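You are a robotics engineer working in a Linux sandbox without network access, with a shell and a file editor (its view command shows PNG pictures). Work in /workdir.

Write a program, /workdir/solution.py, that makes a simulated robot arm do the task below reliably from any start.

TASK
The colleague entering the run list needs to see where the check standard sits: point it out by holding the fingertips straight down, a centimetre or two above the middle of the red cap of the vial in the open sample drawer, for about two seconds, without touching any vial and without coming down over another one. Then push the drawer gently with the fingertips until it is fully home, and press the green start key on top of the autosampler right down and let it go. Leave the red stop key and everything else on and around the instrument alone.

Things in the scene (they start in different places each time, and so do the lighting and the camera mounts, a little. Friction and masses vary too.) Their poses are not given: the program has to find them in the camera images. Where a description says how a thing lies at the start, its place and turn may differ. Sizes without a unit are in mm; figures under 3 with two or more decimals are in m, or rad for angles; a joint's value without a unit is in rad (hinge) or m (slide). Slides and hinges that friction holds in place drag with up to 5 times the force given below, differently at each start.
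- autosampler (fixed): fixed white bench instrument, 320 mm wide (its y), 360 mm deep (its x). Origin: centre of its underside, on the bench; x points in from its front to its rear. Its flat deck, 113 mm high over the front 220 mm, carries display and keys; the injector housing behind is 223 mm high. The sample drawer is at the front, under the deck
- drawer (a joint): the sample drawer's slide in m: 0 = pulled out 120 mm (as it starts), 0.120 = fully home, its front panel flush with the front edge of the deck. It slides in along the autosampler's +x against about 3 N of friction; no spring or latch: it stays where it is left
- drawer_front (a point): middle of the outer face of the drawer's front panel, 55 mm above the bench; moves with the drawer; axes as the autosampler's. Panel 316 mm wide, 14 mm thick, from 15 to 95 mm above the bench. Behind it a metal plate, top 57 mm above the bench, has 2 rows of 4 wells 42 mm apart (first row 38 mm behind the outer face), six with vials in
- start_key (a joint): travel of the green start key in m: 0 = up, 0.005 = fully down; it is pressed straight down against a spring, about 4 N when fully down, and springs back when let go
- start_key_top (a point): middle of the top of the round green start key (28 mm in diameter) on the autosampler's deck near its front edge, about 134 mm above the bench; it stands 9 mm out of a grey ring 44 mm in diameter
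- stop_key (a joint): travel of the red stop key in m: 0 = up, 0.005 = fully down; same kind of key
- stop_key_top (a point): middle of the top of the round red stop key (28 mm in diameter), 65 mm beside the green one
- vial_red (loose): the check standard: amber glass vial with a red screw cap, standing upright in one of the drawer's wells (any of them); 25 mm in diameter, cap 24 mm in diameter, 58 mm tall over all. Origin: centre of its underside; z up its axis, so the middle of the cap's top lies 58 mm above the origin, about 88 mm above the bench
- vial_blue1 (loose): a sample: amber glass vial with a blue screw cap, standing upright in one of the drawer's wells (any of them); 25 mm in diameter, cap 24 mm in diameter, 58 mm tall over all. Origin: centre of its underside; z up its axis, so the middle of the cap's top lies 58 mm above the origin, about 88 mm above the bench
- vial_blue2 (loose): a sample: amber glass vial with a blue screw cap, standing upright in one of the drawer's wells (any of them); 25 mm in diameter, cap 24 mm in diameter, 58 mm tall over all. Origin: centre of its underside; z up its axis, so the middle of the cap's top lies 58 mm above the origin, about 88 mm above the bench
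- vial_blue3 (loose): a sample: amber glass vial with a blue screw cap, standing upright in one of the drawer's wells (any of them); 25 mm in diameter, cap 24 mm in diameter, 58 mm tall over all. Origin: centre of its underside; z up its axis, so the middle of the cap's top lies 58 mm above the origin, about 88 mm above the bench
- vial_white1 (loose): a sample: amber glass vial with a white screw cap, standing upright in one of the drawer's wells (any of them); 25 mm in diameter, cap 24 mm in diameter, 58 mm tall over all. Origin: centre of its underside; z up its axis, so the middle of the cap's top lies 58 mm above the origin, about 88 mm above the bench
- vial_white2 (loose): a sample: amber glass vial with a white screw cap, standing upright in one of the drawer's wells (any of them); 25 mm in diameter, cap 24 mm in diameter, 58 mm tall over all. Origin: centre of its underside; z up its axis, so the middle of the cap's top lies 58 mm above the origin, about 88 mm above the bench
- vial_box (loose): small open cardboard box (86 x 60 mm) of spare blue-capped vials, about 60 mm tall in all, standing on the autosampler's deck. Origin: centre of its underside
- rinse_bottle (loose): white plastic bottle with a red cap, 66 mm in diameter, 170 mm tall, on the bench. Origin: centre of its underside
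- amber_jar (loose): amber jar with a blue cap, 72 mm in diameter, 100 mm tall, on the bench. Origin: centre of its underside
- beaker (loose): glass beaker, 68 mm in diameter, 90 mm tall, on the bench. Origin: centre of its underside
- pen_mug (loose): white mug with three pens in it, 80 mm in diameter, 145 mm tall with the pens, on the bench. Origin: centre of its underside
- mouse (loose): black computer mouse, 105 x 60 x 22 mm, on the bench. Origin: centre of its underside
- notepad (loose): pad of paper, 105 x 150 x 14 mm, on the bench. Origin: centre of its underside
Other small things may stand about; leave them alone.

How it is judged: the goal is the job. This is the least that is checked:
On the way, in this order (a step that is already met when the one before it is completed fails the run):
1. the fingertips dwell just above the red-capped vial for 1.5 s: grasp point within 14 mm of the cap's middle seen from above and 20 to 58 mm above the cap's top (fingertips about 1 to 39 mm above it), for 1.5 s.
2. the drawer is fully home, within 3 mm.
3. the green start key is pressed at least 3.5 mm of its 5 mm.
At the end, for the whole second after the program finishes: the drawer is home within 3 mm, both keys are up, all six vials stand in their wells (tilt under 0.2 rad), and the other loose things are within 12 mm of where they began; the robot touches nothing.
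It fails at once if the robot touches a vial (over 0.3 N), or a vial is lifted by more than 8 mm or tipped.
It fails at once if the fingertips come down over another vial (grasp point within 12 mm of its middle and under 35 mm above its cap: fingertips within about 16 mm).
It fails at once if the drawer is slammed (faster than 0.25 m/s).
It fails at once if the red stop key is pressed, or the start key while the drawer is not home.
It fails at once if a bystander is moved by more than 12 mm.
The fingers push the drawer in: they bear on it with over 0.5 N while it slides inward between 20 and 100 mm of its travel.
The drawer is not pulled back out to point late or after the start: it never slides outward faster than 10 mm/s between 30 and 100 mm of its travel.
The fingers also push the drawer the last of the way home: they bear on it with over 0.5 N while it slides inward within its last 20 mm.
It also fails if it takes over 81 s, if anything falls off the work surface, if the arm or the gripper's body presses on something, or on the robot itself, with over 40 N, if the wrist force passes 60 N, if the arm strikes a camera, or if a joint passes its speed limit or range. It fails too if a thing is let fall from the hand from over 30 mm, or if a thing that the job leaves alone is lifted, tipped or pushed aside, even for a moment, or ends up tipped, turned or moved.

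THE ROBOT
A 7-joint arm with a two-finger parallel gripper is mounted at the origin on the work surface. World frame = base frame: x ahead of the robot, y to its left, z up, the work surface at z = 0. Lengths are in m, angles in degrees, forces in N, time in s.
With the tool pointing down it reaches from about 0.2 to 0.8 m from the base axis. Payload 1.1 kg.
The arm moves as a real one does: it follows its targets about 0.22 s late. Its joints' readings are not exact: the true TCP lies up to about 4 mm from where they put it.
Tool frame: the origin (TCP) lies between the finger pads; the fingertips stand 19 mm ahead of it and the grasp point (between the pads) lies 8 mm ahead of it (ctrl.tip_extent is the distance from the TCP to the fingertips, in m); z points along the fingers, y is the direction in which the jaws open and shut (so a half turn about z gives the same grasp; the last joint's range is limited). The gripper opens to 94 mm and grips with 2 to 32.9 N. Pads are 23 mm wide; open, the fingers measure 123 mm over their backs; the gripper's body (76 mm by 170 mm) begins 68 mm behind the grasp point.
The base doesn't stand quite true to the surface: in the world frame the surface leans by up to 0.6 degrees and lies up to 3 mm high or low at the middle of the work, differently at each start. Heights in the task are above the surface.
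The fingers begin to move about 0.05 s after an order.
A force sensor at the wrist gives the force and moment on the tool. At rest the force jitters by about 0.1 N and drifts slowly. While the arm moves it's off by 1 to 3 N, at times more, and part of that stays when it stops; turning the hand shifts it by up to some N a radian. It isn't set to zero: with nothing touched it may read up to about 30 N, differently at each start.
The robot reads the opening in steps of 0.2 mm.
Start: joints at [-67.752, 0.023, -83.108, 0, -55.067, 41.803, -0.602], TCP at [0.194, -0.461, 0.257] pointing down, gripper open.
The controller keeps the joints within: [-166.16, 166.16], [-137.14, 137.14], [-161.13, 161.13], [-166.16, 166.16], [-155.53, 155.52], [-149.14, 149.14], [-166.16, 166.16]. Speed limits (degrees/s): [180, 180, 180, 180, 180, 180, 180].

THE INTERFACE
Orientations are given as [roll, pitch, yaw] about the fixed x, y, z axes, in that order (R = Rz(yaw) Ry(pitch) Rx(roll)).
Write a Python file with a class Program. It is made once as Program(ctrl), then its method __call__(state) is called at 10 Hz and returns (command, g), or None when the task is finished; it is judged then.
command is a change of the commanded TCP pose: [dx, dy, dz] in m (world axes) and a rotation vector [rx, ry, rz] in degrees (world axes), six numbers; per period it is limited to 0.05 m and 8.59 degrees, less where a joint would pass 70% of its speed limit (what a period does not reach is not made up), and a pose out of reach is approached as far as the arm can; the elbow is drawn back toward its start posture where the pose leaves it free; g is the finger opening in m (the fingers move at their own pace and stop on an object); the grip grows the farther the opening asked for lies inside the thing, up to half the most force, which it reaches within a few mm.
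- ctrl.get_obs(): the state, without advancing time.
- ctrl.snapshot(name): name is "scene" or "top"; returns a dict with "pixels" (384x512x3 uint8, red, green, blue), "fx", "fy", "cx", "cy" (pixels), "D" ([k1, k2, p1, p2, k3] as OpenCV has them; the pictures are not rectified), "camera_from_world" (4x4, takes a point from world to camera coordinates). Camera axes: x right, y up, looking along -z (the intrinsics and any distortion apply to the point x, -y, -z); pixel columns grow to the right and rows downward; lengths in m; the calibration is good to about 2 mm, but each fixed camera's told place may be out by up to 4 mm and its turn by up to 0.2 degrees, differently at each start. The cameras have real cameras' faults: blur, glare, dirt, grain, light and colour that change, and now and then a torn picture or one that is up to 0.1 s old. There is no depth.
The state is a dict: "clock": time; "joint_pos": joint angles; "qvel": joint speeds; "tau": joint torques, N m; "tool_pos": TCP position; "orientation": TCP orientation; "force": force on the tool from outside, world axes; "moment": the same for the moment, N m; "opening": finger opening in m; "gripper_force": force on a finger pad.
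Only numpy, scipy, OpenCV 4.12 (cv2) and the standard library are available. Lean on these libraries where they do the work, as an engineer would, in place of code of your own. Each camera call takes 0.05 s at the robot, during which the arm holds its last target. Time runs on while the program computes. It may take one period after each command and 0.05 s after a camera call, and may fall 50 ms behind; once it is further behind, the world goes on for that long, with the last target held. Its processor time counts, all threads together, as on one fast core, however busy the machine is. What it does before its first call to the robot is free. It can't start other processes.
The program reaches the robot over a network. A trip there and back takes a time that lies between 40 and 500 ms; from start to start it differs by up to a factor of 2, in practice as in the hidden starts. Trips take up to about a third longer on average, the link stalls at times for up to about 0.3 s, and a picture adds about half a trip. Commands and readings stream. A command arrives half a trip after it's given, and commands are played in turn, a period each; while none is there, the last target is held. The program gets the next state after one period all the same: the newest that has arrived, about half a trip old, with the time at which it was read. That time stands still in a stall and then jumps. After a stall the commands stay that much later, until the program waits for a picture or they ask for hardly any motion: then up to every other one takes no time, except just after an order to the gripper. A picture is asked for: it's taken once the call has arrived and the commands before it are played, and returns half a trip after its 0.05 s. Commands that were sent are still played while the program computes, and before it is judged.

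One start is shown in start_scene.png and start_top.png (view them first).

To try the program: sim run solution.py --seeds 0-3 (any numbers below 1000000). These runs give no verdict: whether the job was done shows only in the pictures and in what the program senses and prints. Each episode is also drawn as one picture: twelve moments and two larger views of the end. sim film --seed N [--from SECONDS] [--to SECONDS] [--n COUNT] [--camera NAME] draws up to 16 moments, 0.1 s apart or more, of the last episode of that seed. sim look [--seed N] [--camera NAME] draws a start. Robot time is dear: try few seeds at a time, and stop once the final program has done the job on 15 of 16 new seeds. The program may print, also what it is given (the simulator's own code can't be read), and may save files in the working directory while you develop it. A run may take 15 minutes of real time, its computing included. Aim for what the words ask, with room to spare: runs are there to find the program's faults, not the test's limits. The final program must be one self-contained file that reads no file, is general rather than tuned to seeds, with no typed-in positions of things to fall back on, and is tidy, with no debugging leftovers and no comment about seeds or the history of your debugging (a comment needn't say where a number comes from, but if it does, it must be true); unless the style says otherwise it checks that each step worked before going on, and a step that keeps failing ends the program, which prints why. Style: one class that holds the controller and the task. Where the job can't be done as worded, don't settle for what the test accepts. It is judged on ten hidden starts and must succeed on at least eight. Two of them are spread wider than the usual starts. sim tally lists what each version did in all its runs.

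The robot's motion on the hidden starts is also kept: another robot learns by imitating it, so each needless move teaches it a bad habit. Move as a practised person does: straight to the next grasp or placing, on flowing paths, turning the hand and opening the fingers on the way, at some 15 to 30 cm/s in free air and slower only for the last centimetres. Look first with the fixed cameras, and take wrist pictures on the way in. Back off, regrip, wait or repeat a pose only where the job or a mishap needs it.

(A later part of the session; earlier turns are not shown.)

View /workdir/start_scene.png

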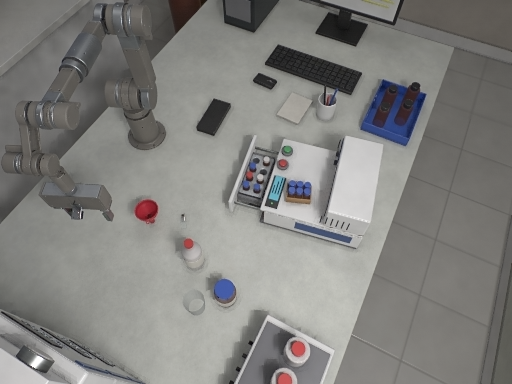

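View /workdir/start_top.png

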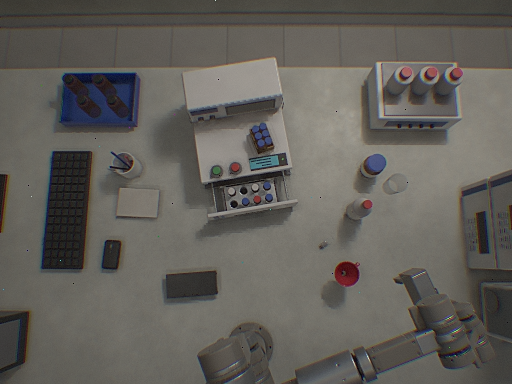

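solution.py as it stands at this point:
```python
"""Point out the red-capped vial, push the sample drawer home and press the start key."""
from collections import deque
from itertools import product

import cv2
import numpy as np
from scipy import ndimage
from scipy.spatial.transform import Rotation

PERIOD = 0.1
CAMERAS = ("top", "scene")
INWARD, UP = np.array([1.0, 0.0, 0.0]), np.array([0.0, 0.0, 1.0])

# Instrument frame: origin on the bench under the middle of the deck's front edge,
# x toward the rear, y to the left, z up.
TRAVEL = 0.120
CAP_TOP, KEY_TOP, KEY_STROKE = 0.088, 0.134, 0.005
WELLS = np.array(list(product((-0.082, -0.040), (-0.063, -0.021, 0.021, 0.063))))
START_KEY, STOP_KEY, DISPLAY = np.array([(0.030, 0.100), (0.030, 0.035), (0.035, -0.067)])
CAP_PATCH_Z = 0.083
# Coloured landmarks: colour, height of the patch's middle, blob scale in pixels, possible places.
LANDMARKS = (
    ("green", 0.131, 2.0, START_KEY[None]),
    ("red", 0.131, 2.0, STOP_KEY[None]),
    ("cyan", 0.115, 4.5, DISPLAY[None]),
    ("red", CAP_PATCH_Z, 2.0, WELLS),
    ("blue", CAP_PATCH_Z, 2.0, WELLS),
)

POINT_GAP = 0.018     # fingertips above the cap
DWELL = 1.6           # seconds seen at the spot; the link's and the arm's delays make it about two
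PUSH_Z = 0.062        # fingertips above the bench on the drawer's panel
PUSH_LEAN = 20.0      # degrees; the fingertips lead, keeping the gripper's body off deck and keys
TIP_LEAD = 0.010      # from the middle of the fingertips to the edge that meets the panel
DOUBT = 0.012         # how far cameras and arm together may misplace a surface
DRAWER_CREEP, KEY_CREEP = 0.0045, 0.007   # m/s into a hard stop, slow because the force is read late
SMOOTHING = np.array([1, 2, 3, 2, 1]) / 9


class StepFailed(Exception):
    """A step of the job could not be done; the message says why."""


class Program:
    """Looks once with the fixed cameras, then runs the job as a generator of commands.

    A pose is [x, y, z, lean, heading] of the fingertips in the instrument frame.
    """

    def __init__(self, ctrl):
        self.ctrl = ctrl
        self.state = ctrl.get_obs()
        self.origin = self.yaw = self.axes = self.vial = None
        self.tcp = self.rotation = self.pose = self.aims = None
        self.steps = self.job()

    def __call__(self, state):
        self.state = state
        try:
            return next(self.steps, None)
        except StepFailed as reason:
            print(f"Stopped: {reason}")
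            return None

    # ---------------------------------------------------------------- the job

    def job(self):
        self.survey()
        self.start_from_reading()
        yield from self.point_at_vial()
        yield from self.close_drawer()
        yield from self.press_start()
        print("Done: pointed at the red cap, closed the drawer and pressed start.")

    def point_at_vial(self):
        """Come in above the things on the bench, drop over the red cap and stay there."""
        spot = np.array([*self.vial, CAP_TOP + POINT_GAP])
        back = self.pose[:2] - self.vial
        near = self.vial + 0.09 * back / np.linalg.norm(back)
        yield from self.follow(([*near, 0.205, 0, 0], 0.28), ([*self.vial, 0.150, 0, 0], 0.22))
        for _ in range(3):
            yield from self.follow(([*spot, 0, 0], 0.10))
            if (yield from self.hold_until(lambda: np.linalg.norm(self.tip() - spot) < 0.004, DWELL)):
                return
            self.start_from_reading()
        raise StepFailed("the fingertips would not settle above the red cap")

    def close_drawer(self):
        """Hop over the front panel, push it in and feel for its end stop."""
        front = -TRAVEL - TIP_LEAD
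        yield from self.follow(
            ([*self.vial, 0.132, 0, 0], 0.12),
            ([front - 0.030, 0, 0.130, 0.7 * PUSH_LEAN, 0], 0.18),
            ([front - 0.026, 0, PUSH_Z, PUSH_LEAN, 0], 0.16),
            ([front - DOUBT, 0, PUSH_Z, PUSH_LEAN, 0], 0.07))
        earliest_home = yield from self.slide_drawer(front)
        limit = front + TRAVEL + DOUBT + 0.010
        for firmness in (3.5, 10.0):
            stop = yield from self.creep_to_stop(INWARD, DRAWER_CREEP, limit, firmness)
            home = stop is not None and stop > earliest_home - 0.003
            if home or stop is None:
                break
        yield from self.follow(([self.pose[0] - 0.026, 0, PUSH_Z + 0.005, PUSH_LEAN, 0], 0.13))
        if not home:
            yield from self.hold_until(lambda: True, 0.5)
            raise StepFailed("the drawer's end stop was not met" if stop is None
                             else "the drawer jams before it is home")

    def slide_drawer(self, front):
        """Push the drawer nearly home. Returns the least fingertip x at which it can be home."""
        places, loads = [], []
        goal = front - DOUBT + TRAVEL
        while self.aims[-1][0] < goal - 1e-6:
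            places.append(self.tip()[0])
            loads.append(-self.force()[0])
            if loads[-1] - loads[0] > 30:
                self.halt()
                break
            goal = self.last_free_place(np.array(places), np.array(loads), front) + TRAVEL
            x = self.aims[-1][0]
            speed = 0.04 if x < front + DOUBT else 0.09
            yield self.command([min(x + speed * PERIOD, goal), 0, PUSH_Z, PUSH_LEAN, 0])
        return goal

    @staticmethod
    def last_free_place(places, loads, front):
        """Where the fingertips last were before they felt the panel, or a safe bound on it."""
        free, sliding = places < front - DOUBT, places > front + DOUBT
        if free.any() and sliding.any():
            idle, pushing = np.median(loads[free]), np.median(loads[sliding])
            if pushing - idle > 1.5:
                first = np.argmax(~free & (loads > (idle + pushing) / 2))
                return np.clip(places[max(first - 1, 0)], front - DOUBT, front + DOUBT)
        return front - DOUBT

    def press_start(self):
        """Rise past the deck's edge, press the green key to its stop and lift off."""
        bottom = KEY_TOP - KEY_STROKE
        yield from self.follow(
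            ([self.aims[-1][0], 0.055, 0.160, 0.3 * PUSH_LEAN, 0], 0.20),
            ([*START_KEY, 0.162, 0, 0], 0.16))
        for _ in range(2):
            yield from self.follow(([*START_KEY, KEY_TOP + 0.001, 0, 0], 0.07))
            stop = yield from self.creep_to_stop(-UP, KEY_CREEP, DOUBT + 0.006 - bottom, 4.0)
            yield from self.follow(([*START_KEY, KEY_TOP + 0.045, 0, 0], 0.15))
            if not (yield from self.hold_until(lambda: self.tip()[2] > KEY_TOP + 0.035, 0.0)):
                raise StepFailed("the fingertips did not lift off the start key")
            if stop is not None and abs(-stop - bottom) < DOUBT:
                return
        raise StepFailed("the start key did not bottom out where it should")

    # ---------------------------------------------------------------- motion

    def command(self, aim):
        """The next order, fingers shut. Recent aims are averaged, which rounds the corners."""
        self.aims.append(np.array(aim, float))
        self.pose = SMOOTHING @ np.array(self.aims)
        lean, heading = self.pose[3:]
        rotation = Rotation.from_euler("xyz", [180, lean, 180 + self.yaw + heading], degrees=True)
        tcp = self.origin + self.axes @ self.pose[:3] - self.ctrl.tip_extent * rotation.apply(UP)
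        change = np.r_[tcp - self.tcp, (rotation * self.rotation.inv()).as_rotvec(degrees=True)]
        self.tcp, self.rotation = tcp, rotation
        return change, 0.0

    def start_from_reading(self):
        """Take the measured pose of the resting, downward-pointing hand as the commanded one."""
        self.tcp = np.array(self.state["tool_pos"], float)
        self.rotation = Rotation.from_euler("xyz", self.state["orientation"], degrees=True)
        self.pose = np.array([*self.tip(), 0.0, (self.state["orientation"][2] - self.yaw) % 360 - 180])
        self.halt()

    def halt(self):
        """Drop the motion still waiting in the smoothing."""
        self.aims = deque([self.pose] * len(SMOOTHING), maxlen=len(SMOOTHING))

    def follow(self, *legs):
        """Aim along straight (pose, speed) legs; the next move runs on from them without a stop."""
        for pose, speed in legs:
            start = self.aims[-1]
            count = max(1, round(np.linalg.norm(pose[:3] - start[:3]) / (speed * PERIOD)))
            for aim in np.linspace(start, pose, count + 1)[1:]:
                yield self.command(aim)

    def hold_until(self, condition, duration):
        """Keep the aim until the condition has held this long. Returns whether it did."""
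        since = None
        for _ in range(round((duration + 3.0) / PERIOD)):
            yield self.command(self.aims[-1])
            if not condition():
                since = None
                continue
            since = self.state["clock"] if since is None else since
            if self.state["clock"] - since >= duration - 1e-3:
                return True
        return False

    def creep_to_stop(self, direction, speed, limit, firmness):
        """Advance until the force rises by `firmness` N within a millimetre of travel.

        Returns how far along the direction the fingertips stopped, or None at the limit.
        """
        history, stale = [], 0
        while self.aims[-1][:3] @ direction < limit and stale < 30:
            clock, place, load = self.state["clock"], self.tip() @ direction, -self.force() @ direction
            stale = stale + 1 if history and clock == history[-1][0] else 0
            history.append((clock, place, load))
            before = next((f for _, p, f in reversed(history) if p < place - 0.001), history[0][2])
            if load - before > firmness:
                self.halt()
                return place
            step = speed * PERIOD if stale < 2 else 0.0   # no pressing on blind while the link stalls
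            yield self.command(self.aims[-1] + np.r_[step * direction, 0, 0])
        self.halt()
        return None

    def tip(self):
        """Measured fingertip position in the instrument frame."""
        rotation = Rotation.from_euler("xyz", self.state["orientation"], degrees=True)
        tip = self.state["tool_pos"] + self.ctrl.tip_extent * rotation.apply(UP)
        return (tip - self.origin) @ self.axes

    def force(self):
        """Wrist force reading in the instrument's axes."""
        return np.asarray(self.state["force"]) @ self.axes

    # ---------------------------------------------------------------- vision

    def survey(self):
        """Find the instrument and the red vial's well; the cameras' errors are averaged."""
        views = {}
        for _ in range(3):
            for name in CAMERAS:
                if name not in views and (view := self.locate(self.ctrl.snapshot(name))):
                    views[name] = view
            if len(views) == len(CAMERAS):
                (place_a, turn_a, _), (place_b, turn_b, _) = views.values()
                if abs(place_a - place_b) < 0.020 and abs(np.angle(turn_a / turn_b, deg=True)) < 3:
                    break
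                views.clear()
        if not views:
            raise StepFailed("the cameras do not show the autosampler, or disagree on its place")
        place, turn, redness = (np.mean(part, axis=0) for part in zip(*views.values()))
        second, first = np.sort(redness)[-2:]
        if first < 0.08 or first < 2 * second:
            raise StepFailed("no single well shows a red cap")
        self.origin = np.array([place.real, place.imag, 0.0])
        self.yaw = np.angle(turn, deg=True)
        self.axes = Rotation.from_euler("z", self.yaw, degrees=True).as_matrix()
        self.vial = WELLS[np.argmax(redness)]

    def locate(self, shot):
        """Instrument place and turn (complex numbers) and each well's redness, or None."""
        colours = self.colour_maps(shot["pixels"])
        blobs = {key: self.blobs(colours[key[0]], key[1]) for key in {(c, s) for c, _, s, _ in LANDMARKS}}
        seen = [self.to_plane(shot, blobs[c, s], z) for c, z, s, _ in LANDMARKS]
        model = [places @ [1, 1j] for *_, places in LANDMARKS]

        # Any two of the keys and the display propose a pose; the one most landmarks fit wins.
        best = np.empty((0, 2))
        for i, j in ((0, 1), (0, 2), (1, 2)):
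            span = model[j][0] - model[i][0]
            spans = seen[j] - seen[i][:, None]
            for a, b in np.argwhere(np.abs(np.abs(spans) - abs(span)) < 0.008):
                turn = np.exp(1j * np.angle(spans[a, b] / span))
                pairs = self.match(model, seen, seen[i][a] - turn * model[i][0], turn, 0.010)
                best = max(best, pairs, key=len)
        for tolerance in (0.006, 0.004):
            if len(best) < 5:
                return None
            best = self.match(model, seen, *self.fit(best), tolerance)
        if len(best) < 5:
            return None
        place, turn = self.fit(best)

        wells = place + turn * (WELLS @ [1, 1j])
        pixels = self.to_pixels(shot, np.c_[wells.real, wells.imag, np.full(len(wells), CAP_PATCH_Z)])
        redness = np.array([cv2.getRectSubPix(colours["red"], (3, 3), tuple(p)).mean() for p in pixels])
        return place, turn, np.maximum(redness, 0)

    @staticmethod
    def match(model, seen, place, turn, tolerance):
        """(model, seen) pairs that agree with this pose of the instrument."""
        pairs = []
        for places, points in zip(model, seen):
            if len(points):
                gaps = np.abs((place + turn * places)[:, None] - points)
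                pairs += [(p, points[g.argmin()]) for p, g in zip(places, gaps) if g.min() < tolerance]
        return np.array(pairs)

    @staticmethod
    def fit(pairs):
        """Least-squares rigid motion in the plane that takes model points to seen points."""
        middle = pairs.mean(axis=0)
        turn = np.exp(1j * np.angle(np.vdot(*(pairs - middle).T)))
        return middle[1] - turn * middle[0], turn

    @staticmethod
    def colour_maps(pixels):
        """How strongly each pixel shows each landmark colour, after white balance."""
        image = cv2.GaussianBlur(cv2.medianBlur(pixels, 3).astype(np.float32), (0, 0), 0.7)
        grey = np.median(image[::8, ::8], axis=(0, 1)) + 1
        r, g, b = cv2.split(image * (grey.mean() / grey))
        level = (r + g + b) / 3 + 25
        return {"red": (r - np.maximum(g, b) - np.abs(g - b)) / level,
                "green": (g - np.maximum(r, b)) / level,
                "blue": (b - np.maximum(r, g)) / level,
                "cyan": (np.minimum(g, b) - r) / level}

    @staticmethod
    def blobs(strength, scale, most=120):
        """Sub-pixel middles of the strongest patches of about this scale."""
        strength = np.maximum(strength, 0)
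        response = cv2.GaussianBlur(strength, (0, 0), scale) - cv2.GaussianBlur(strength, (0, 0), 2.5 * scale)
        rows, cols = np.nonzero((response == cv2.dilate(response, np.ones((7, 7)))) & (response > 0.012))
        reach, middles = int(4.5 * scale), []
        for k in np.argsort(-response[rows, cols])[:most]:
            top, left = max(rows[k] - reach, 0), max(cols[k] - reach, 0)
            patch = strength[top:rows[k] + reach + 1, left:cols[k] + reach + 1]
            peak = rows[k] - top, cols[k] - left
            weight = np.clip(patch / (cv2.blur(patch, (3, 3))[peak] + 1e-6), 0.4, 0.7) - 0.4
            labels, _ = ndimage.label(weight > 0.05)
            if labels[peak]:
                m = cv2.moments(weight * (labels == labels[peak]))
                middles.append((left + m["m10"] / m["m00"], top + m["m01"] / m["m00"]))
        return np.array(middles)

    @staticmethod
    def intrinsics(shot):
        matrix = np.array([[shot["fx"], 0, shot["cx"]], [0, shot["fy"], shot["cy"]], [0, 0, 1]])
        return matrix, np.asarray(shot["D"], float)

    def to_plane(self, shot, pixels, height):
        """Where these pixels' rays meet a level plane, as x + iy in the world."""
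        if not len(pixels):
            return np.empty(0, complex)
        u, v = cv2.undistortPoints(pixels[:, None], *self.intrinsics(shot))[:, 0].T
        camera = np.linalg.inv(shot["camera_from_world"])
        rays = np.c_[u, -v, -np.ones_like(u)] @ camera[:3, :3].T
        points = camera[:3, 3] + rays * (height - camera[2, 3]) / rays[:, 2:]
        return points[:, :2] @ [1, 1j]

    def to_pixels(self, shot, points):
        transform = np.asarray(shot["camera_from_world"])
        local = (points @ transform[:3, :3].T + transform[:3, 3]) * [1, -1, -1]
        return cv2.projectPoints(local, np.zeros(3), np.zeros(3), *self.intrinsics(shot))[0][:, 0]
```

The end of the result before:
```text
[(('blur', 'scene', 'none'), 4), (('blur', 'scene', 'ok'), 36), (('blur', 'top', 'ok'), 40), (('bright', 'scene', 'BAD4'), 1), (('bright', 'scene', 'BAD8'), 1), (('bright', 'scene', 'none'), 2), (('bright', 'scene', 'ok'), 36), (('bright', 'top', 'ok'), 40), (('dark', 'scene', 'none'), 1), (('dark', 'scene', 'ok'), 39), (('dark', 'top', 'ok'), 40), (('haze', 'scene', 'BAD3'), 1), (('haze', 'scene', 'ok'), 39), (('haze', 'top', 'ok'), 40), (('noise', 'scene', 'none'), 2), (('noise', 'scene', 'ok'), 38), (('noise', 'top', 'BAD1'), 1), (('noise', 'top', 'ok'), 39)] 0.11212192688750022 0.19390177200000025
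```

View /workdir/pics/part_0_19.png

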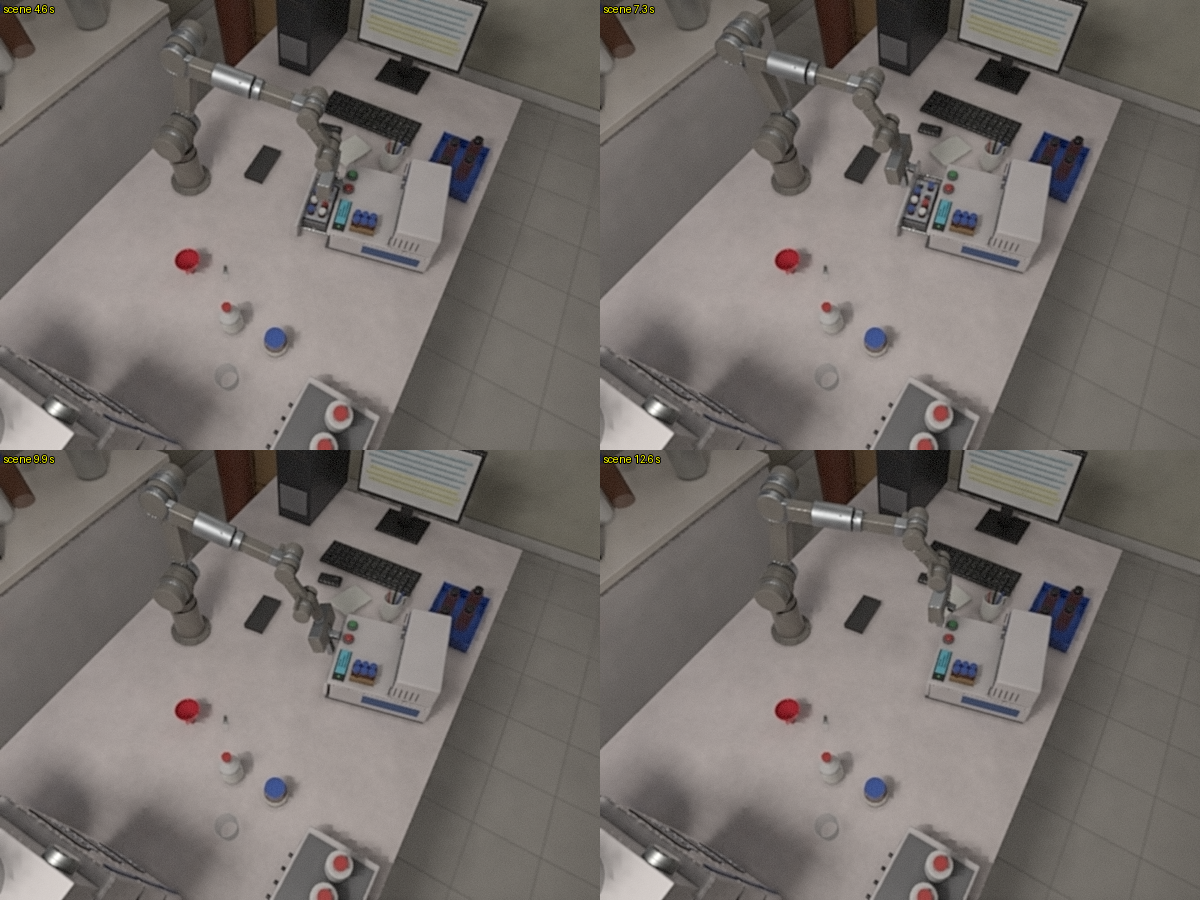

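```bash
cd /workdir; python3 - <<'E'
s=open('solution.py').read()
a=s.index("        earliest_home = yield from");b=s.index("    @staticmethod\n    def last_free_place")
s=s[:a]+'''        earliest_home = yield from self.slide_drawer(front)
        home = earliest_home is not None and (yield from self.seat_drawer(earliest_home))
        yield from self.follow(([self.pose[0] - 0.026, 0, PUSH_Z + 0.005, PUSH_LEAN, 0], 0.13))
        if not home:
            yield from self.pause(0.5)
            raise StepFailed("the drawer jams, or its end stop is not where it should be")

    def slide_drawer(self, front):
        """Push the drawer nearly home.

        Returns the least fingertip x at which it can be home, or None if it jams.
        """
        places, loads = [], []
        goal = front - DOUBT + TRAVEL
        while self.aims[-1][0] < goal - 1e-6:
            places.append(self.tip()[0])
            loads.append(-self.force()[0])
            if loads[-1] - loads[0] > 30:
                self.aims.extend([np.r_[places[-1], self.pose[1:]]] * 2)
                return None
            goal = self.last_free_place(np.array(places), np.array(loads), front) + TRAVEL
            x = self.aims[-1][0]
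            speed = 0.04 if x < front + DOUBT else 0.09
            yield self.command([min(x + speed * PERIOD, goal), 0, PUSH_Z, PUSH_LEAN, 0])
        return goal

    def seat_drawer(self, earliest_home):
        """Ease the drawer against its end stop; if it stops short, let up and push more firmly."""
        for firmness, slack in ((3.5, 0.003), (20.0, 0.006)):
            stop = yield from self.creep_to_stop(INWARD, DRAWER_CREEP, earliest_home + 3 * DOUBT, firmness)
            if stop is None:
                return False
            if stop > earliest_home - slack:
                return True
            yield from self.follow(([stop, 0, PUSH_Z, PUSH_LEAN, 0], 0.05))
            yield from self.pause(1.2)
        return False

'''+s[b:]
s=s.replace("self.aims.extend([np.r_[places[-1], self.pose[1:]]] * 2)","self.halt()")
s=s.replace("(loads > (idle + pushing) / 2)","(loads > idle + (pushing - idle) / 3)")
s=s.replace('''    def hold_until(''','''    def pause(self, duration):
        for _ in range(round(duration / PERIOD)):
            yield self.command(self.aims[-1])

    def hold_until(''')
open('solution.py','w').write(s)
E
sed -n 1,235p solution.py; sim run solution.py --seeds 1000-1007
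```

```text
"""Point out the red-capped vial, push the sample drawer home and press the start key."""
from collections import deque
from itertools import product

import cv2
import numpy as np
from scipy import ndimage
from scipy.spatial.transform import Rotation

PERIOD = 0.1
CAMERAS = ("top", "scene")
INWARD, UP = np.array([1.0, 0.0, 0.0]), np.array([0.0, 0.0, 1.0])

# Instrument frame: origin on the bench under the middle of the deck's front edge,
# x toward the rear, y to the left, z up.
TRAVEL = 0.120
CAP_TOP, KEY_TOP, KEY_STROKE = 0.088, 0.134, 0.005
WELLS = np.array(list(product((-0.082, -0.040), (-0.063, -0.021, 0.021, 0.063))))
START_KEY, STOP_KEY, DISPLAY = np.array([(0.030, 0.100), (0.030, 0.035), (0.035, -0.067)])
CAP_PATCH_Z = 0.083
# Coloured landmarks: colour, height of the patch's middle, blob scale in pixels, possible places.
LANDMARKS = (
    ("green", 0.131, 2.0, START_KEY[None]),
    ("red", 0.131, 2.0, STOP_KEY[None]),
    ("cyan", 0.115, 4.5, DISPLAY[None]),
    ("red", CAP_PATCH_Z, 2.0, WELLS),
    ("blue", CAP_PATCH_Z, 2.0, WELLS),
)

POINT_GAP = 0.018     # fingertips above the cap
DWELL = 1.6           # seconds seen at the spot; the link's and the arm's delays make it about two
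PUSH_Z = 0.062        # fingertips above the bench on the drawer's panel
PUSH_LEAN = 20.0      # degrees; the fingertips lead, keeping the gripper's body off deck and keys
TIP_LEAD = 0.010      # from the middle of the fingertips to the edge that meets the panel
DOUBT = 0.012         # how far cameras and arm together may misplace a surface
DRAWER_CREEP, KEY_CREEP = 0.0045, 0.007   # m/s into a hard stop, slow because the force is read late
SMOOTHING = np.array([1, 2, 3, 2, 1]) / 9


class StepFailed(Exception):
    """A step of the job could not be done; the message says why."""


class Program:
    """Looks once with the fixed cameras, then runs the job as a generator of commands.

    A pose is [x, y, z, lean, heading] of the fingertips in the instrument frame.
    """

    def __init__(self, ctrl):
        self.ctrl = ctrl
        self.state = ctrl.get_obs()
        self.origin = self.yaw = self.axes = self.vial = None
        self.tcp = self.rotation = self.pose = self.aims = None
        self.steps = self.job()

    def __call__(self, state):
        self.state = state
        try:
            return next(self.steps, None)
        except StepFailed as reason:
            print(f"Stopped: {reason}")
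            return None

    # ---------------------------------------------------------------- the job

    def job(self):
        self.survey()
        self.start_from_reading()
        yield from self.point_at_vial()
        yield from self.close_drawer()
        yield from self.press_start()
        print("Done: pointed at the red cap, closed the drawer and pressed start.")

    def point_at_vial(self):
        """Come in above the things on the bench, drop over the red cap and stay there."""
        spot = np.array([*self.vial, CAP_TOP + POINT_GAP])
        back = self.pose[:2] - self.vial
        near = self.vial + 0.09 * back / np.linalg.norm(back)
        yield from self.follow(([*near, 0.205, 0, 0], 0.28), ([*self.vial, 0.150, 0, 0], 0.22))
        for _ in range(3):
            yield from self.follow(([*spot, 0, 0], 0.10))
            if (yield from self.hold_until(lambda: np.linalg.norm(self.tip() - spot) < 0.004, DWELL)):
                return
            self.start_from_reading()
        raise StepFailed("the fingertips would not settle above the red cap")

    def close_drawer(self):
        """Hop over the front panel, push it in and feel for its end stop."""
        front = -TRAVEL - TIP_LEAD
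        yield from self.follow(
            ([*self.vial, 0.132, 0, 0], 0.12),
            ([front - 0.030, 0, 0.130, 0.7 * PUSH_LEAN, 0], 0.18),
            ([front - 0.026, 0, PUSH_Z, PUSH_LEAN, 0], 0.16),
            ([front - DOUBT, 0, PUSH_Z, PUSH_LEAN, 0], 0.07))
        earliest_home = yield from self.slide_drawer(front)
        home = earliest_home is not None and (yield from self.seat_drawer(earliest_home))
        yield from self.follow(([self.pose[0] - 0.026, 0, PUSH_Z + 0.005, PUSH_LEAN, 0], 0.13))
        if not home:
            yield from self.pause(0.5)
            raise StepFailed("the drawer jams, or its end stop is not where it should be")

    def slide_drawer(self, front):
        """Push the drawer nearly home.

        Returns the least fingertip x at which it can be home, or None if it jams.
        """
        places, loads = [], []
        goal = front - DOUBT + TRAVEL
        while self.aims[-1][0] < goal - 1e-6:
            places.append(self.tip()[0])
            loads.append(-self.force()[0])
            if loads[-1] - loads[0] > 30:
                self.halt()
                return None
            goal = self.last_free_place(np.array(places), np.array(loads), front) + TRAVEL
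            x = self.aims[-1][0]
            speed = 0.04 if x < front + DOUBT else 0.09
            yield self.command([min(x + speed * PERIOD, goal), 0, PUSH_Z, PUSH_LEAN, 0])
        return goal

    def seat_drawer(self, earliest_home):
        """Ease the drawer against its end stop; if it stops short, let up and push more firmly."""
        for firmness, slack in ((3.5, 0.003), (20.0, 0.006)):
            stop = yield from self.creep_to_stop(INWARD, DRAWER_CREEP, earliest_home + 3 * DOUBT, firmness)
            if stop is None:
                return False
            if stop > earliest_home - slack:
                return True
            yield from self.follow(([stop, 0, PUSH_Z, PUSH_LEAN, 0], 0.05))
            yield from self.pause(1.2)
        return False

    @staticmethod
    def last_free_place(places, loads, front):
        """Where the fingertips last were before they felt the panel, or a safe bound on it."""
        free, sliding = places < front - DOUBT, places > front + DOUBT
        if free.any() and sliding.any():
            idle, pushing = np.median(loads[free]), np.median(loads[sliding])
            if pushing - idle > 1.5:
                first = np.argmax(~free & (loads > idle + (pushing - idle) / 3))
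                return np.clip(places[max(first - 1, 0)], front - DOUBT, front + DOUBT)
        return front - DOUBT

    def press_start(self):
        """Rise past the deck's edge, press the green key to its stop and lift off."""
        bottom = KEY_TOP - KEY_STROKE
        yield from self.follow(
            ([self.aims[-1][0], 0.055, 0.160, 0.3 * PUSH_LEAN, 0], 0.20),
            ([*START_KEY, 0.162, 0, 0], 0.16))
        for _ in range(2):
            yield from self.follow(([*START_KEY, KEY_TOP + 0.001, 0, 0], 0.07))
            stop = yield from self.creep_to_stop(-UP, KEY_CREEP, DOUBT + 0.006 - bottom, 4.0)
            yield from self.follow(([*START_KEY, KEY_TOP + 0.045, 0, 0], 0.15))
            if not (yield from self.hold_until(lambda: self.tip()[2] > KEY_TOP + 0.035, 0.0)):
                raise StepFailed("the fingertips did not lift off the start key")
            if stop is not None and abs(-stop - bottom) < DOUBT:
                return
        raise StepFailed("the start key did not bottom out where it should")

    # ---------------------------------------------------------------- motion

    def command(self, aim):
        """The next order, fingers shut. Recent aims are averaged, which rounds the corners."""
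        self.aims.append(np.array(aim, float))
        self.pose = SMOOTHING @ np.array(self.aims)
        lean, heading = self.pose[3:]
        rotation = Rotation.from_euler("xyz", [180, lean, 180 + self.yaw + heading], degrees=True)
        tcp = self.origin + self.axes @ self.pose[:3] - self.ctrl.tip_extent * rotation.apply(UP)
        change = np.r_[tcp - self.tcp, (rotation * self.rotation.inv()).as_rotvec(degrees=True)]
        self.tcp, self.rotation = tcp, rotation
        return change, 0.0

    def start_from_reading(self):
        """Take the measured pose of the resting, downward-pointing hand as the commanded one."""
        self.tcp = np.array(self.state["tool_pos"], float)
        self.rotation = Rotation.from_euler("xyz", self.state["orientation"], degrees=True)
        self.pose = np.array([*self.tip(), 0.0, (self.state["orientation"][2] - self.yaw) % 360 - 180])
        self.halt()

    def halt(self):
        """Drop the motion still waiting in the smoothing."""
        self.aims = deque([self.pose] * len(SMOOTHING), maxlen=len(SMOOTHING))

    def follow(self, *legs):
        """Aim along straight (pose, speed) legs; the next move runs on from them without a stop."""
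        for pose, speed in legs:
            start = self.aims[-1]
            count = max(1, round(np.linalg.norm(pose[:3] - start[:3]) / (speed * PERIOD)))
            for aim in np.linspace(start, pose, count + 1)[1:]:
                yield self.command(aim)

    def pause(self, duration):
        for _ in range(round(duration / PERIOD)):
            yield self.command(self.aims[-1])

    def hold_until(self, condition, duration):
        """Keep the aim until the condition has held this long. Returns whether it did."""
        since = None
        for _ in range(round((duration + 3.0) / PERIOD)):
            yield self.command(self.aims[-1])
            if not condition():
                since = None
                continue
            since = self.state["clock"] if since is None else since
            if self.state["clock"] - since >= duration - 1e-3:
                return True
        return False

    def creep_to_stop(self, direction, speed, limit, firmness):
        """Advance until the force rises by `firmness` N within a millimetre of travel.

        Returns how far along the direction the fingertips stopped, or None at the limit.
        """
        history, stale = [], 0
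        while self.aims[-1][:3] @ direction < limit and stale < 30:
            clock, place, load = self.state["clock"], self.tip() @ direction, -self.force() @ direction
            stale = stale + 1 if history and clock == history[-1][0] else 0
            history.append((clock, place, load))
            before = next((f for _, p, f in reversed(history) if p < place - 0.001), history[0][2])
            if load - before > firmness:
                self.halt()
                return place
            step = speed * PERIOD if stale < 2 else 0.0   # no pressing on blind while the link stalls
            yield self.command(self.aims[-1] + np.r_[step * direction, 0, 0])
        self.halt()
        return None

    def tip(self):
        """Measured fingertip position in the instrument frame."""
        rotation = Rotation.from_euler("xyz", self.state["orientation"], degrees=True)
        tip = self.state["tool_pos"] + self.ctrl.tip_extent * rotation.apply(UP)
        return (tip - self.origin) @ self.axes

    def force(self):
seed 1000: ran (17.52 s, 0.07 s of it while the program computed)
  peaks (forces smoothed over 0.04 s; joint_speed as a share of its limit): {'wrist_N': 29.07, 'joint_speed': 0.26}
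  printed:
    Done: pointed at the red cap, closed the drawer and pressed start.
seed 1001: ran (15.82 s, 0.17 s of it while the program computed)
  peaks (forces smoothed over 0.04 s; joint_speed as a share of its limit): {'wrist_N': 26.3, 'joint_speed': 0.26}
  printed:
    Done: pointed at the red cap, closed the drawer and pressed start.
seed 1002: ran (18.02 s, 0.1 s of it while the program computed)
  peaks (forces smoothed over 0.04 s; joint_speed as a share of its limit): {'wrist_N': 29.19, 'joint_speed': 0.27}
  printed:
    Done: pointed at the red cap, closed the drawer and pressed start.
seed 1003: ran (16.19 s, 0.08 s of it while the program computed)
  peaks (forces smoothed over 0.04 s; joint_speed as a share of its limit): {'wrist_N': 28.26, 'joint_speed': 0.24}
  printed:
    Done: pointed at the red cap, closed the drawer and pressed start.
seed 1004: ran (16.55 s, 0.18 s of it while the program computed)
  peaks (forces smoothed over 0.04 s; joint_speed as a share of its limit): {'wrist_N': 28.33, 'joint_speed': 0.25}
  printed:
    Done: pointed at the red cap, closed the drawer and pressed start.
seed 1005: ran (16.68 s, 0.07 s of it while the program computed)
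  peaks (forces smoothed over 0.04 s; joint_speed as a share of its limit): {'wrist_N': 29.59, 'joint_speed': 0.26}
  printed:
    Done: pointed at the red cap, closed the drawer and pressed start.
seed 1006: ran (16.35 s, 0.1 s of it while the program computed)
  peaks (forces smoothed over 0.04 s; joint_speed as a share of its limit): {'wrist_N': 25.96, 'joint_speed': 0.25}
  printed:
    Done: pointed at the red cap, closed the drawer and pressed start.
seed 1007: ran (18.01 s, 0.09 s of it while the program computed)
  peaks (forces smoothed over 0.04 s; joint_speed as a share of its limit): {'wrist_N': 25.35, 'joint_speed': 0.25}
  printed:
    Done: pointed at the red cap, closed the drawer and pressed start.
seed 1000 drawn, picture: /workdir/pics/film_23_1000.png
seed 1001 drawn, picture: /workdir/pics/film_23_1001.png
seed 1002 drawn, picture: /workdir/pics/film_23_1002.png
seed 1003 drawn, picture: /workdir/pics/film_23_1003.png
seed 1004 drawn, picture: /workdir/pics/film_23_1004.png
seed 1005 drawn, picture: /workdir/pics/film_23_1005.png
seed 1006 drawn, picture: /workdir/pics/film_23_1006.png
seed 1007 drawn, picture: /workdir/pics/film_23_1007.png
8 run
```

```bash
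cd /workdir; sim run solution.py --seeds 1008-1015 | grep -v drawn; python3 - <<'E'
import cv2,glob,numpy as np
fs=[glob.glob(f'pics/film_*_{s}.png')[0] for s in range(1000,1016)]
end=[];pt=[]
for f in fs:
    im=cv2.imread(f)
    end.append(cv2.resize(im[675+130:675+330,600+230:600+480],None,fx=1.6,fy=1.6,interpolation=cv2.INTER_CUBIC))
    pt.append(np.hstack([cv2.resize(im[y+60:y+160,x+110:x+210],None,fx=2,fy=2,interpolation=cv2.INTER_CUBIC) for x,y in((900,0),(300,225))]))
g=lambda L:np.vstack([np.hstack(L[i:i+4]) for i in range(0,16,4)])
cv2.imwrite('end.png',g(end));cv2.imwrite('pt.png',g(pt))
E
sim tally
```

View /workdir/end.png

View /workdir/pt.png

```text
seed 1008: ran (16.72 s, 0.09 s of it while the program computed)
  peaks (forces smoothed over 0.04 s; joint_speed as a share of its limit): {'wrist_N': 31.87, 'joint_speed': 0.22}
  printed:
    Done: pointed at the red cap, closed the drawer and pressed start.
seed 1009: ran (16.24 s, 0.09 s of it while the program computed)
  peaks (forces smoothed over 0.04 s; joint_speed as a share of its limit): {'wrist_N': 25.54, 'joint_speed': 0.25}
  printed:
    Done: pointed at the red cap, closed the drawer and pressed start.
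seed 1010: ran (14.65 s, 0.1 s of it while the program computed)
  peaks (forces smoothed over 0.04 s; joint_speed as a share of its limit): {'wrist_N': 17.25, 'joint_speed': 0.21}
  printed:
    Done: pointed at the red cap, closed the drawer and pressed start.
seed 1011: ran (16.87 s, 0.09 s of it while the program computed)
  peaks (forces smoothed over 0.04 s; joint_speed as a share of its limit): {'wrist_N': 17.26, 'joint_speed': 0.26}
  printed:
    Done: pointed at the red cap, closed the drawer and pressed start.
seed 1012: ran (16.49 s, 0.06 s of it while the program computed)
  peaks (forces smoothed over 0.04 s; joint_speed as a share of its limit): {'wrist_N': 22.89, 'joint_speed': 0.25}
  printed:
    Done: pointed at the red cap, closed the drawer and pressed start.
seed 1013: ran (16.87 s, 0.09 s of it while the program computed)
  peaks (forces smoothed over 0.04 s; joint_speed as a share of its limit): {'wrist_N': 25.7, 'joint_speed': 0.25}
  printed:
    Done: pointed at the red cap, closed the drawer and pressed start.
seed 1014: ran (16.8 s, 0.05 s of it while the program computed)
  peaks (forces smoothed over 0.04 s; joint_speed as a share of its limit): {'wrist_N': 16.42, 'joint_speed': 0.24}
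  printed:
    Done: pointed at the red cap, closed the drawer and pressed start.
seed 1015: ran (16.64 s, 0.09 s of it while the program computed)
  peaks (forces smoothed over 0.04 s; joint_speed as a share of its limit): {'wrist_N': 28.21, 'joint_speed': 0.25}
  printed:
    Done: pointed at the red cap, closed the drawer and pressed start.
8 run
version 1, grab.py: 2 runs, on seeds 0-1; peak wrist force 0 N, highest fall 0 mm, largest shift of a thing to be left alone 0 mm
version 2, grab.py: 6 runs, on seeds 20-25; peak wrist force 0 N, highest fall 0 mm, largest shift of a thing to be left alone 0 mm
version 3, dev.py: 1 runs, on seeds 1; peak wrist force 37 N, highest fall 0 mm, largest shift of a thing to be left alone 0 mm
version 4, dev.py: 1 runs, on seeds 23; peak wrist force 34 N, highest fall 0 mm, largest shift of a thing to be left alone 0 mm
version 5, dev.py: 5 runs, on seeds 3,19,25,32,39; peak wrist force 30 N, highest fall 0 mm, largest shift of a thing to be left alone 0 mm
version 6, solution.py as it stands: 16 runs, on seeds 1000-1015; peak wrist force 32 N, highest fall 0 mm, largest shift of a thing to be left alone 0 mm
```

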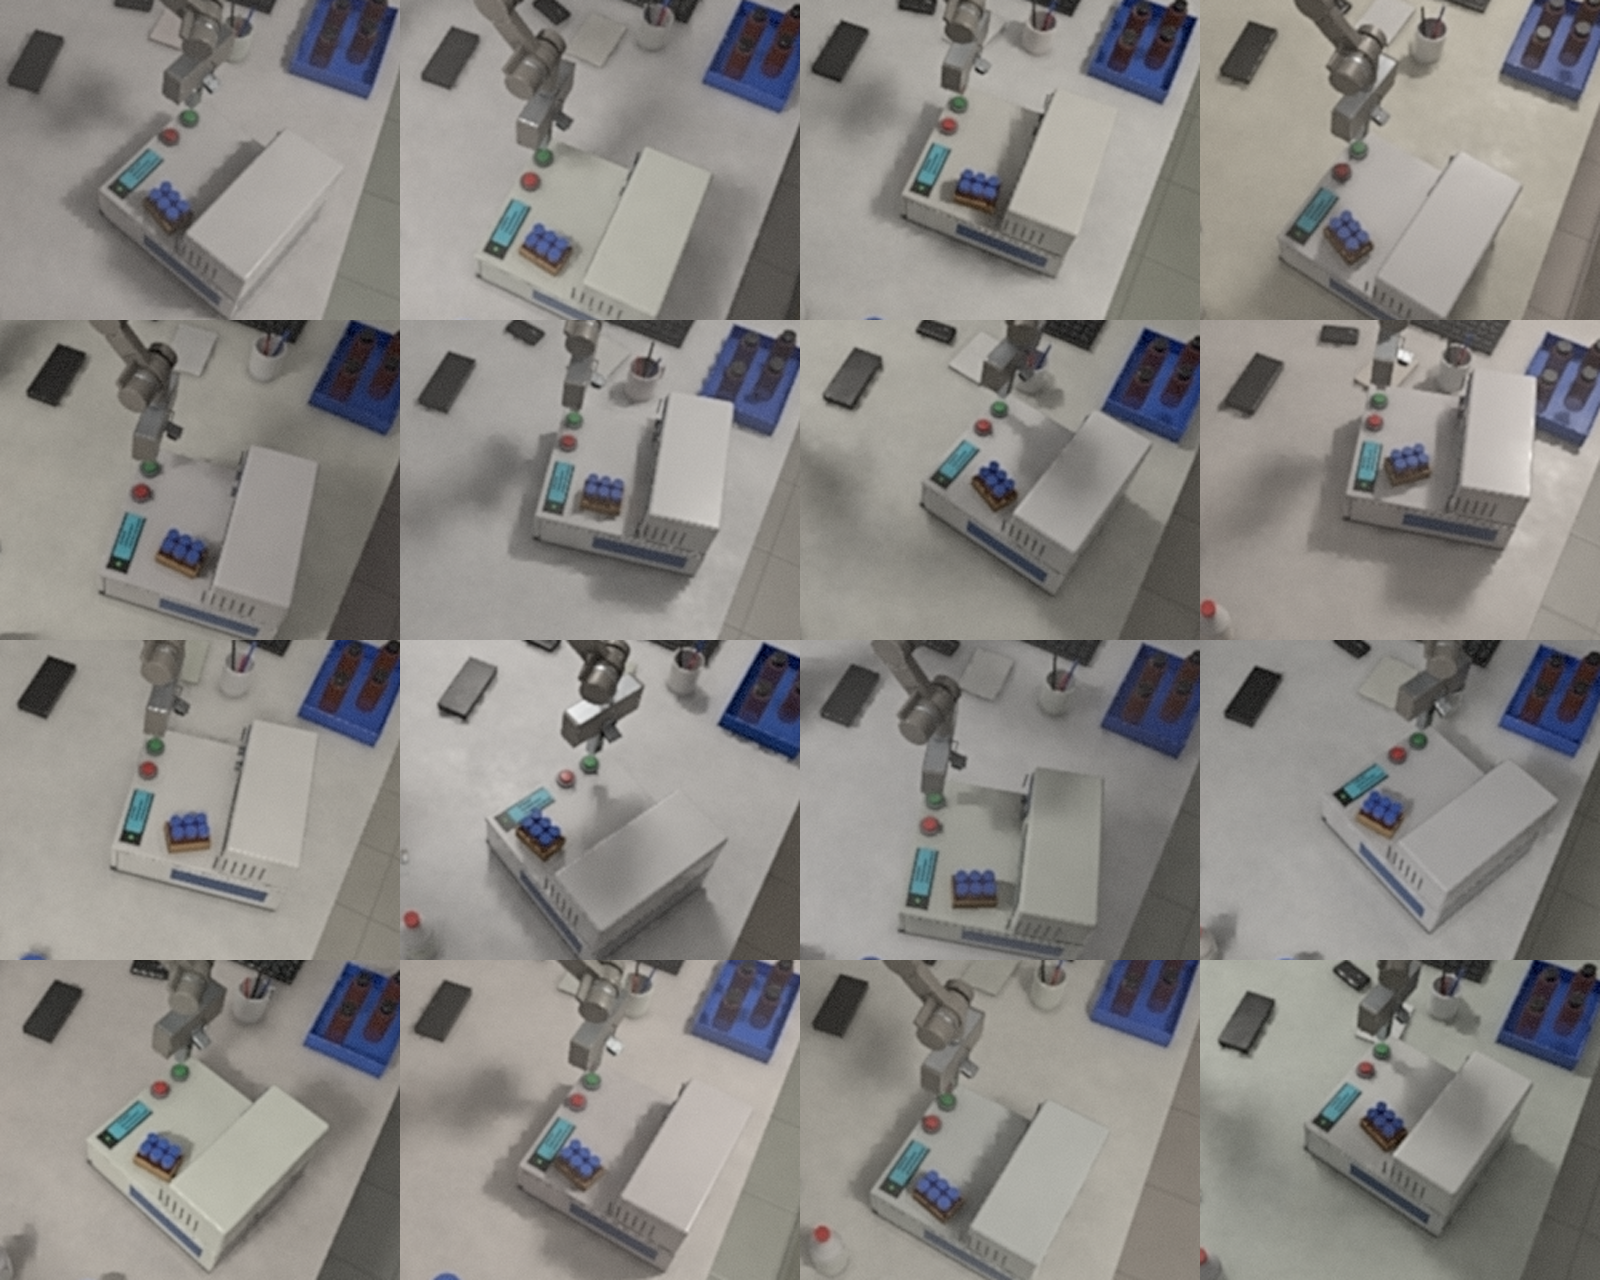

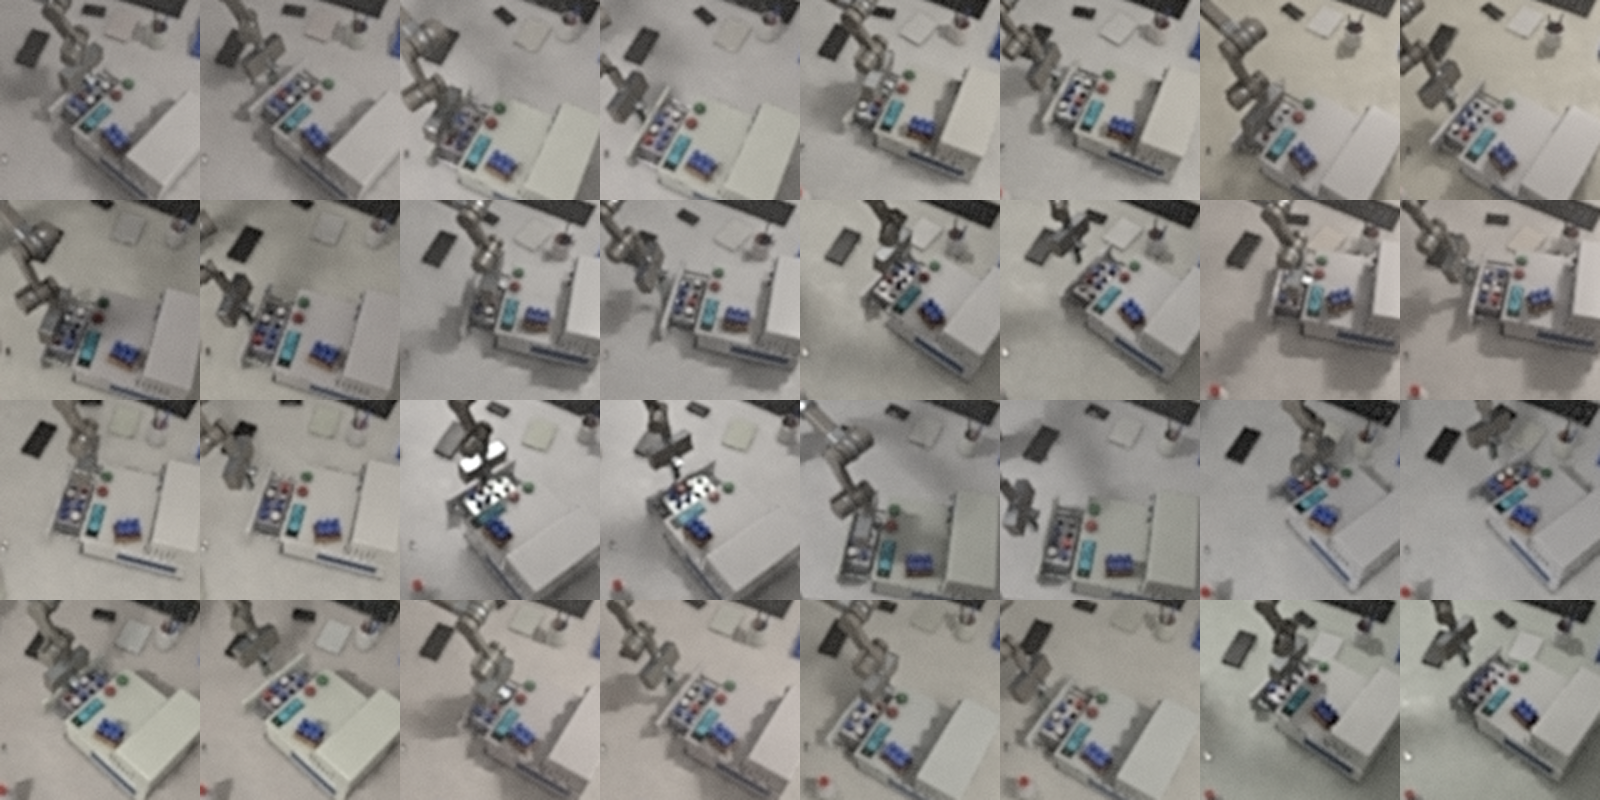

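```bash
cd /workdir; sim film --seed 1009 --from 5 --to 14 --n 4 --camera scene; sim film --seed 1010 --from 4.5 --to 9.5 --n 2 --camera scene; python3 - <<'E'
import cv2,glob,numpy as np
a=cv2.imread(glob.glob('pics/part_*_1009.png')[0]);b=cv2.imread(glob.glob('pics/part_*_1010.png')[0]);print(a.shape,b.shape)
T=[a[y+130:y+290,x+250:x+410] for y in(0,450) for x in(0,600)]+[b[130:290,x+230:x+390] for x in (0,600)]
T=[cv2.resize(t,None,fx=3.4,fy=3.4,interpolation=cv2.INTER_CUBIC) for t in T]
cv2.imwrite('z.png',np.vstack([np.hstack(T[:3]),np.hstack(T[3:])]))
E
```

View /workdir/z.png

```text
picture: /workdir/pics/part_1_1009.png
picture: /workdir/pics/part_2_1010.png
(900, 1200, 3) (450, 1200, 3)
```

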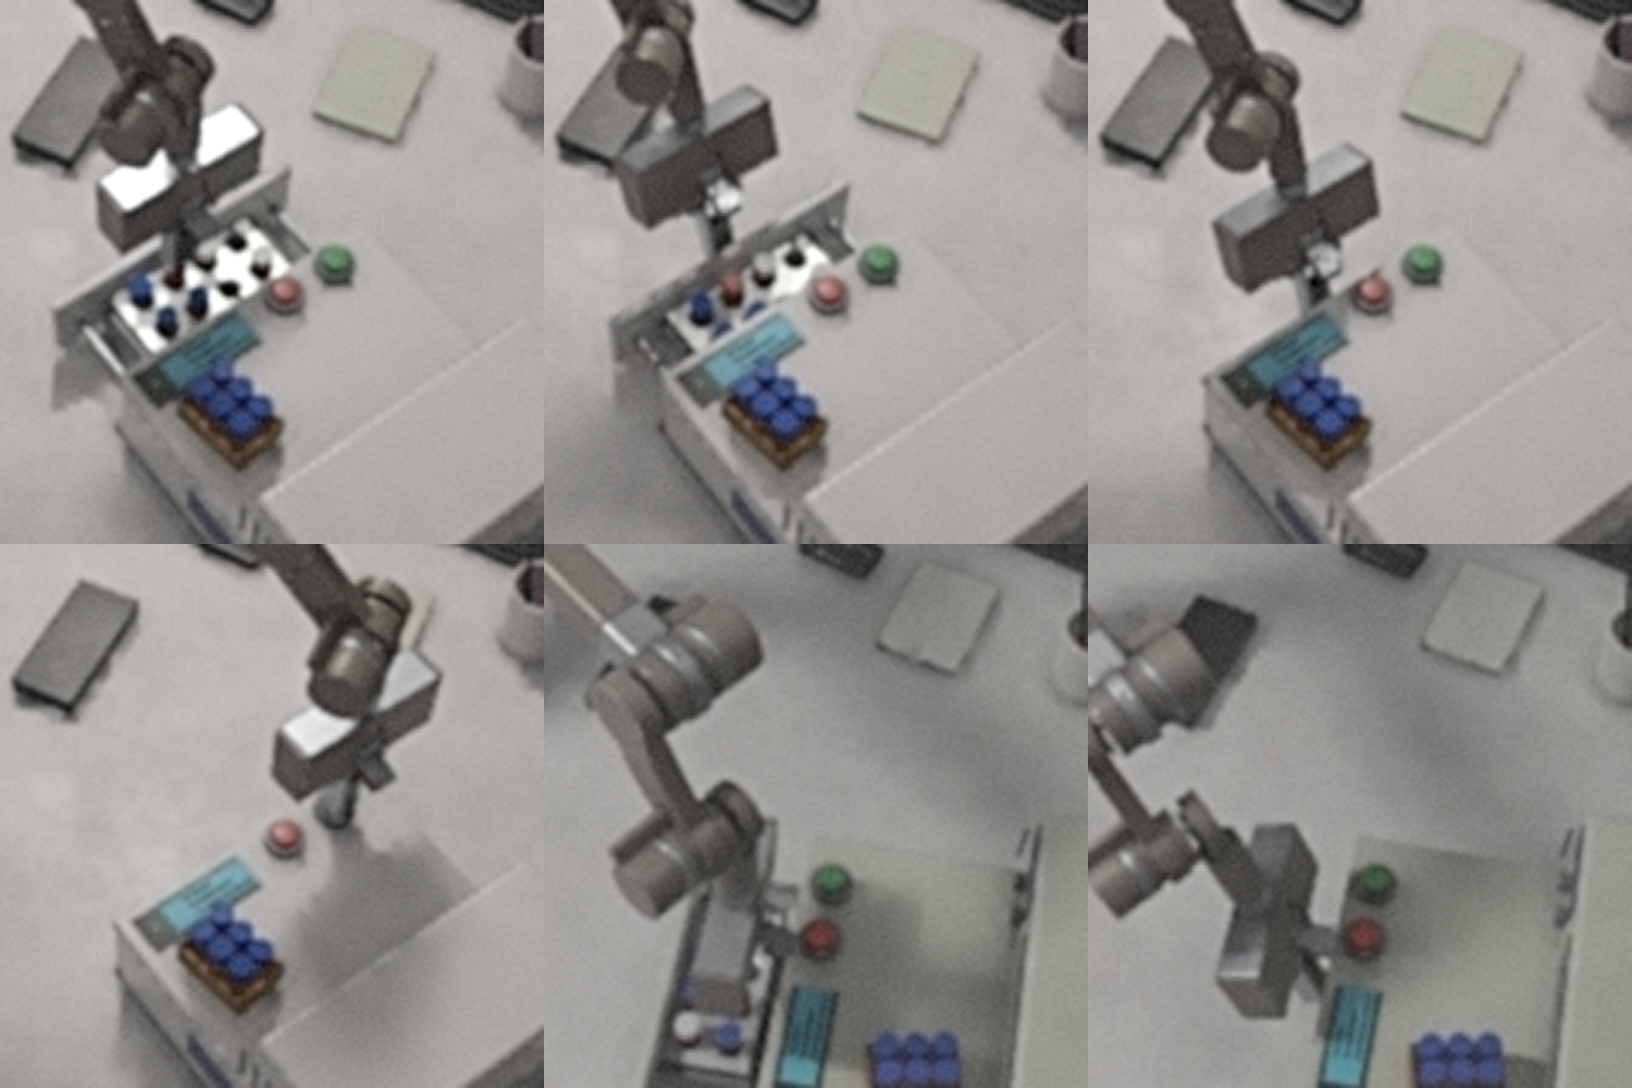

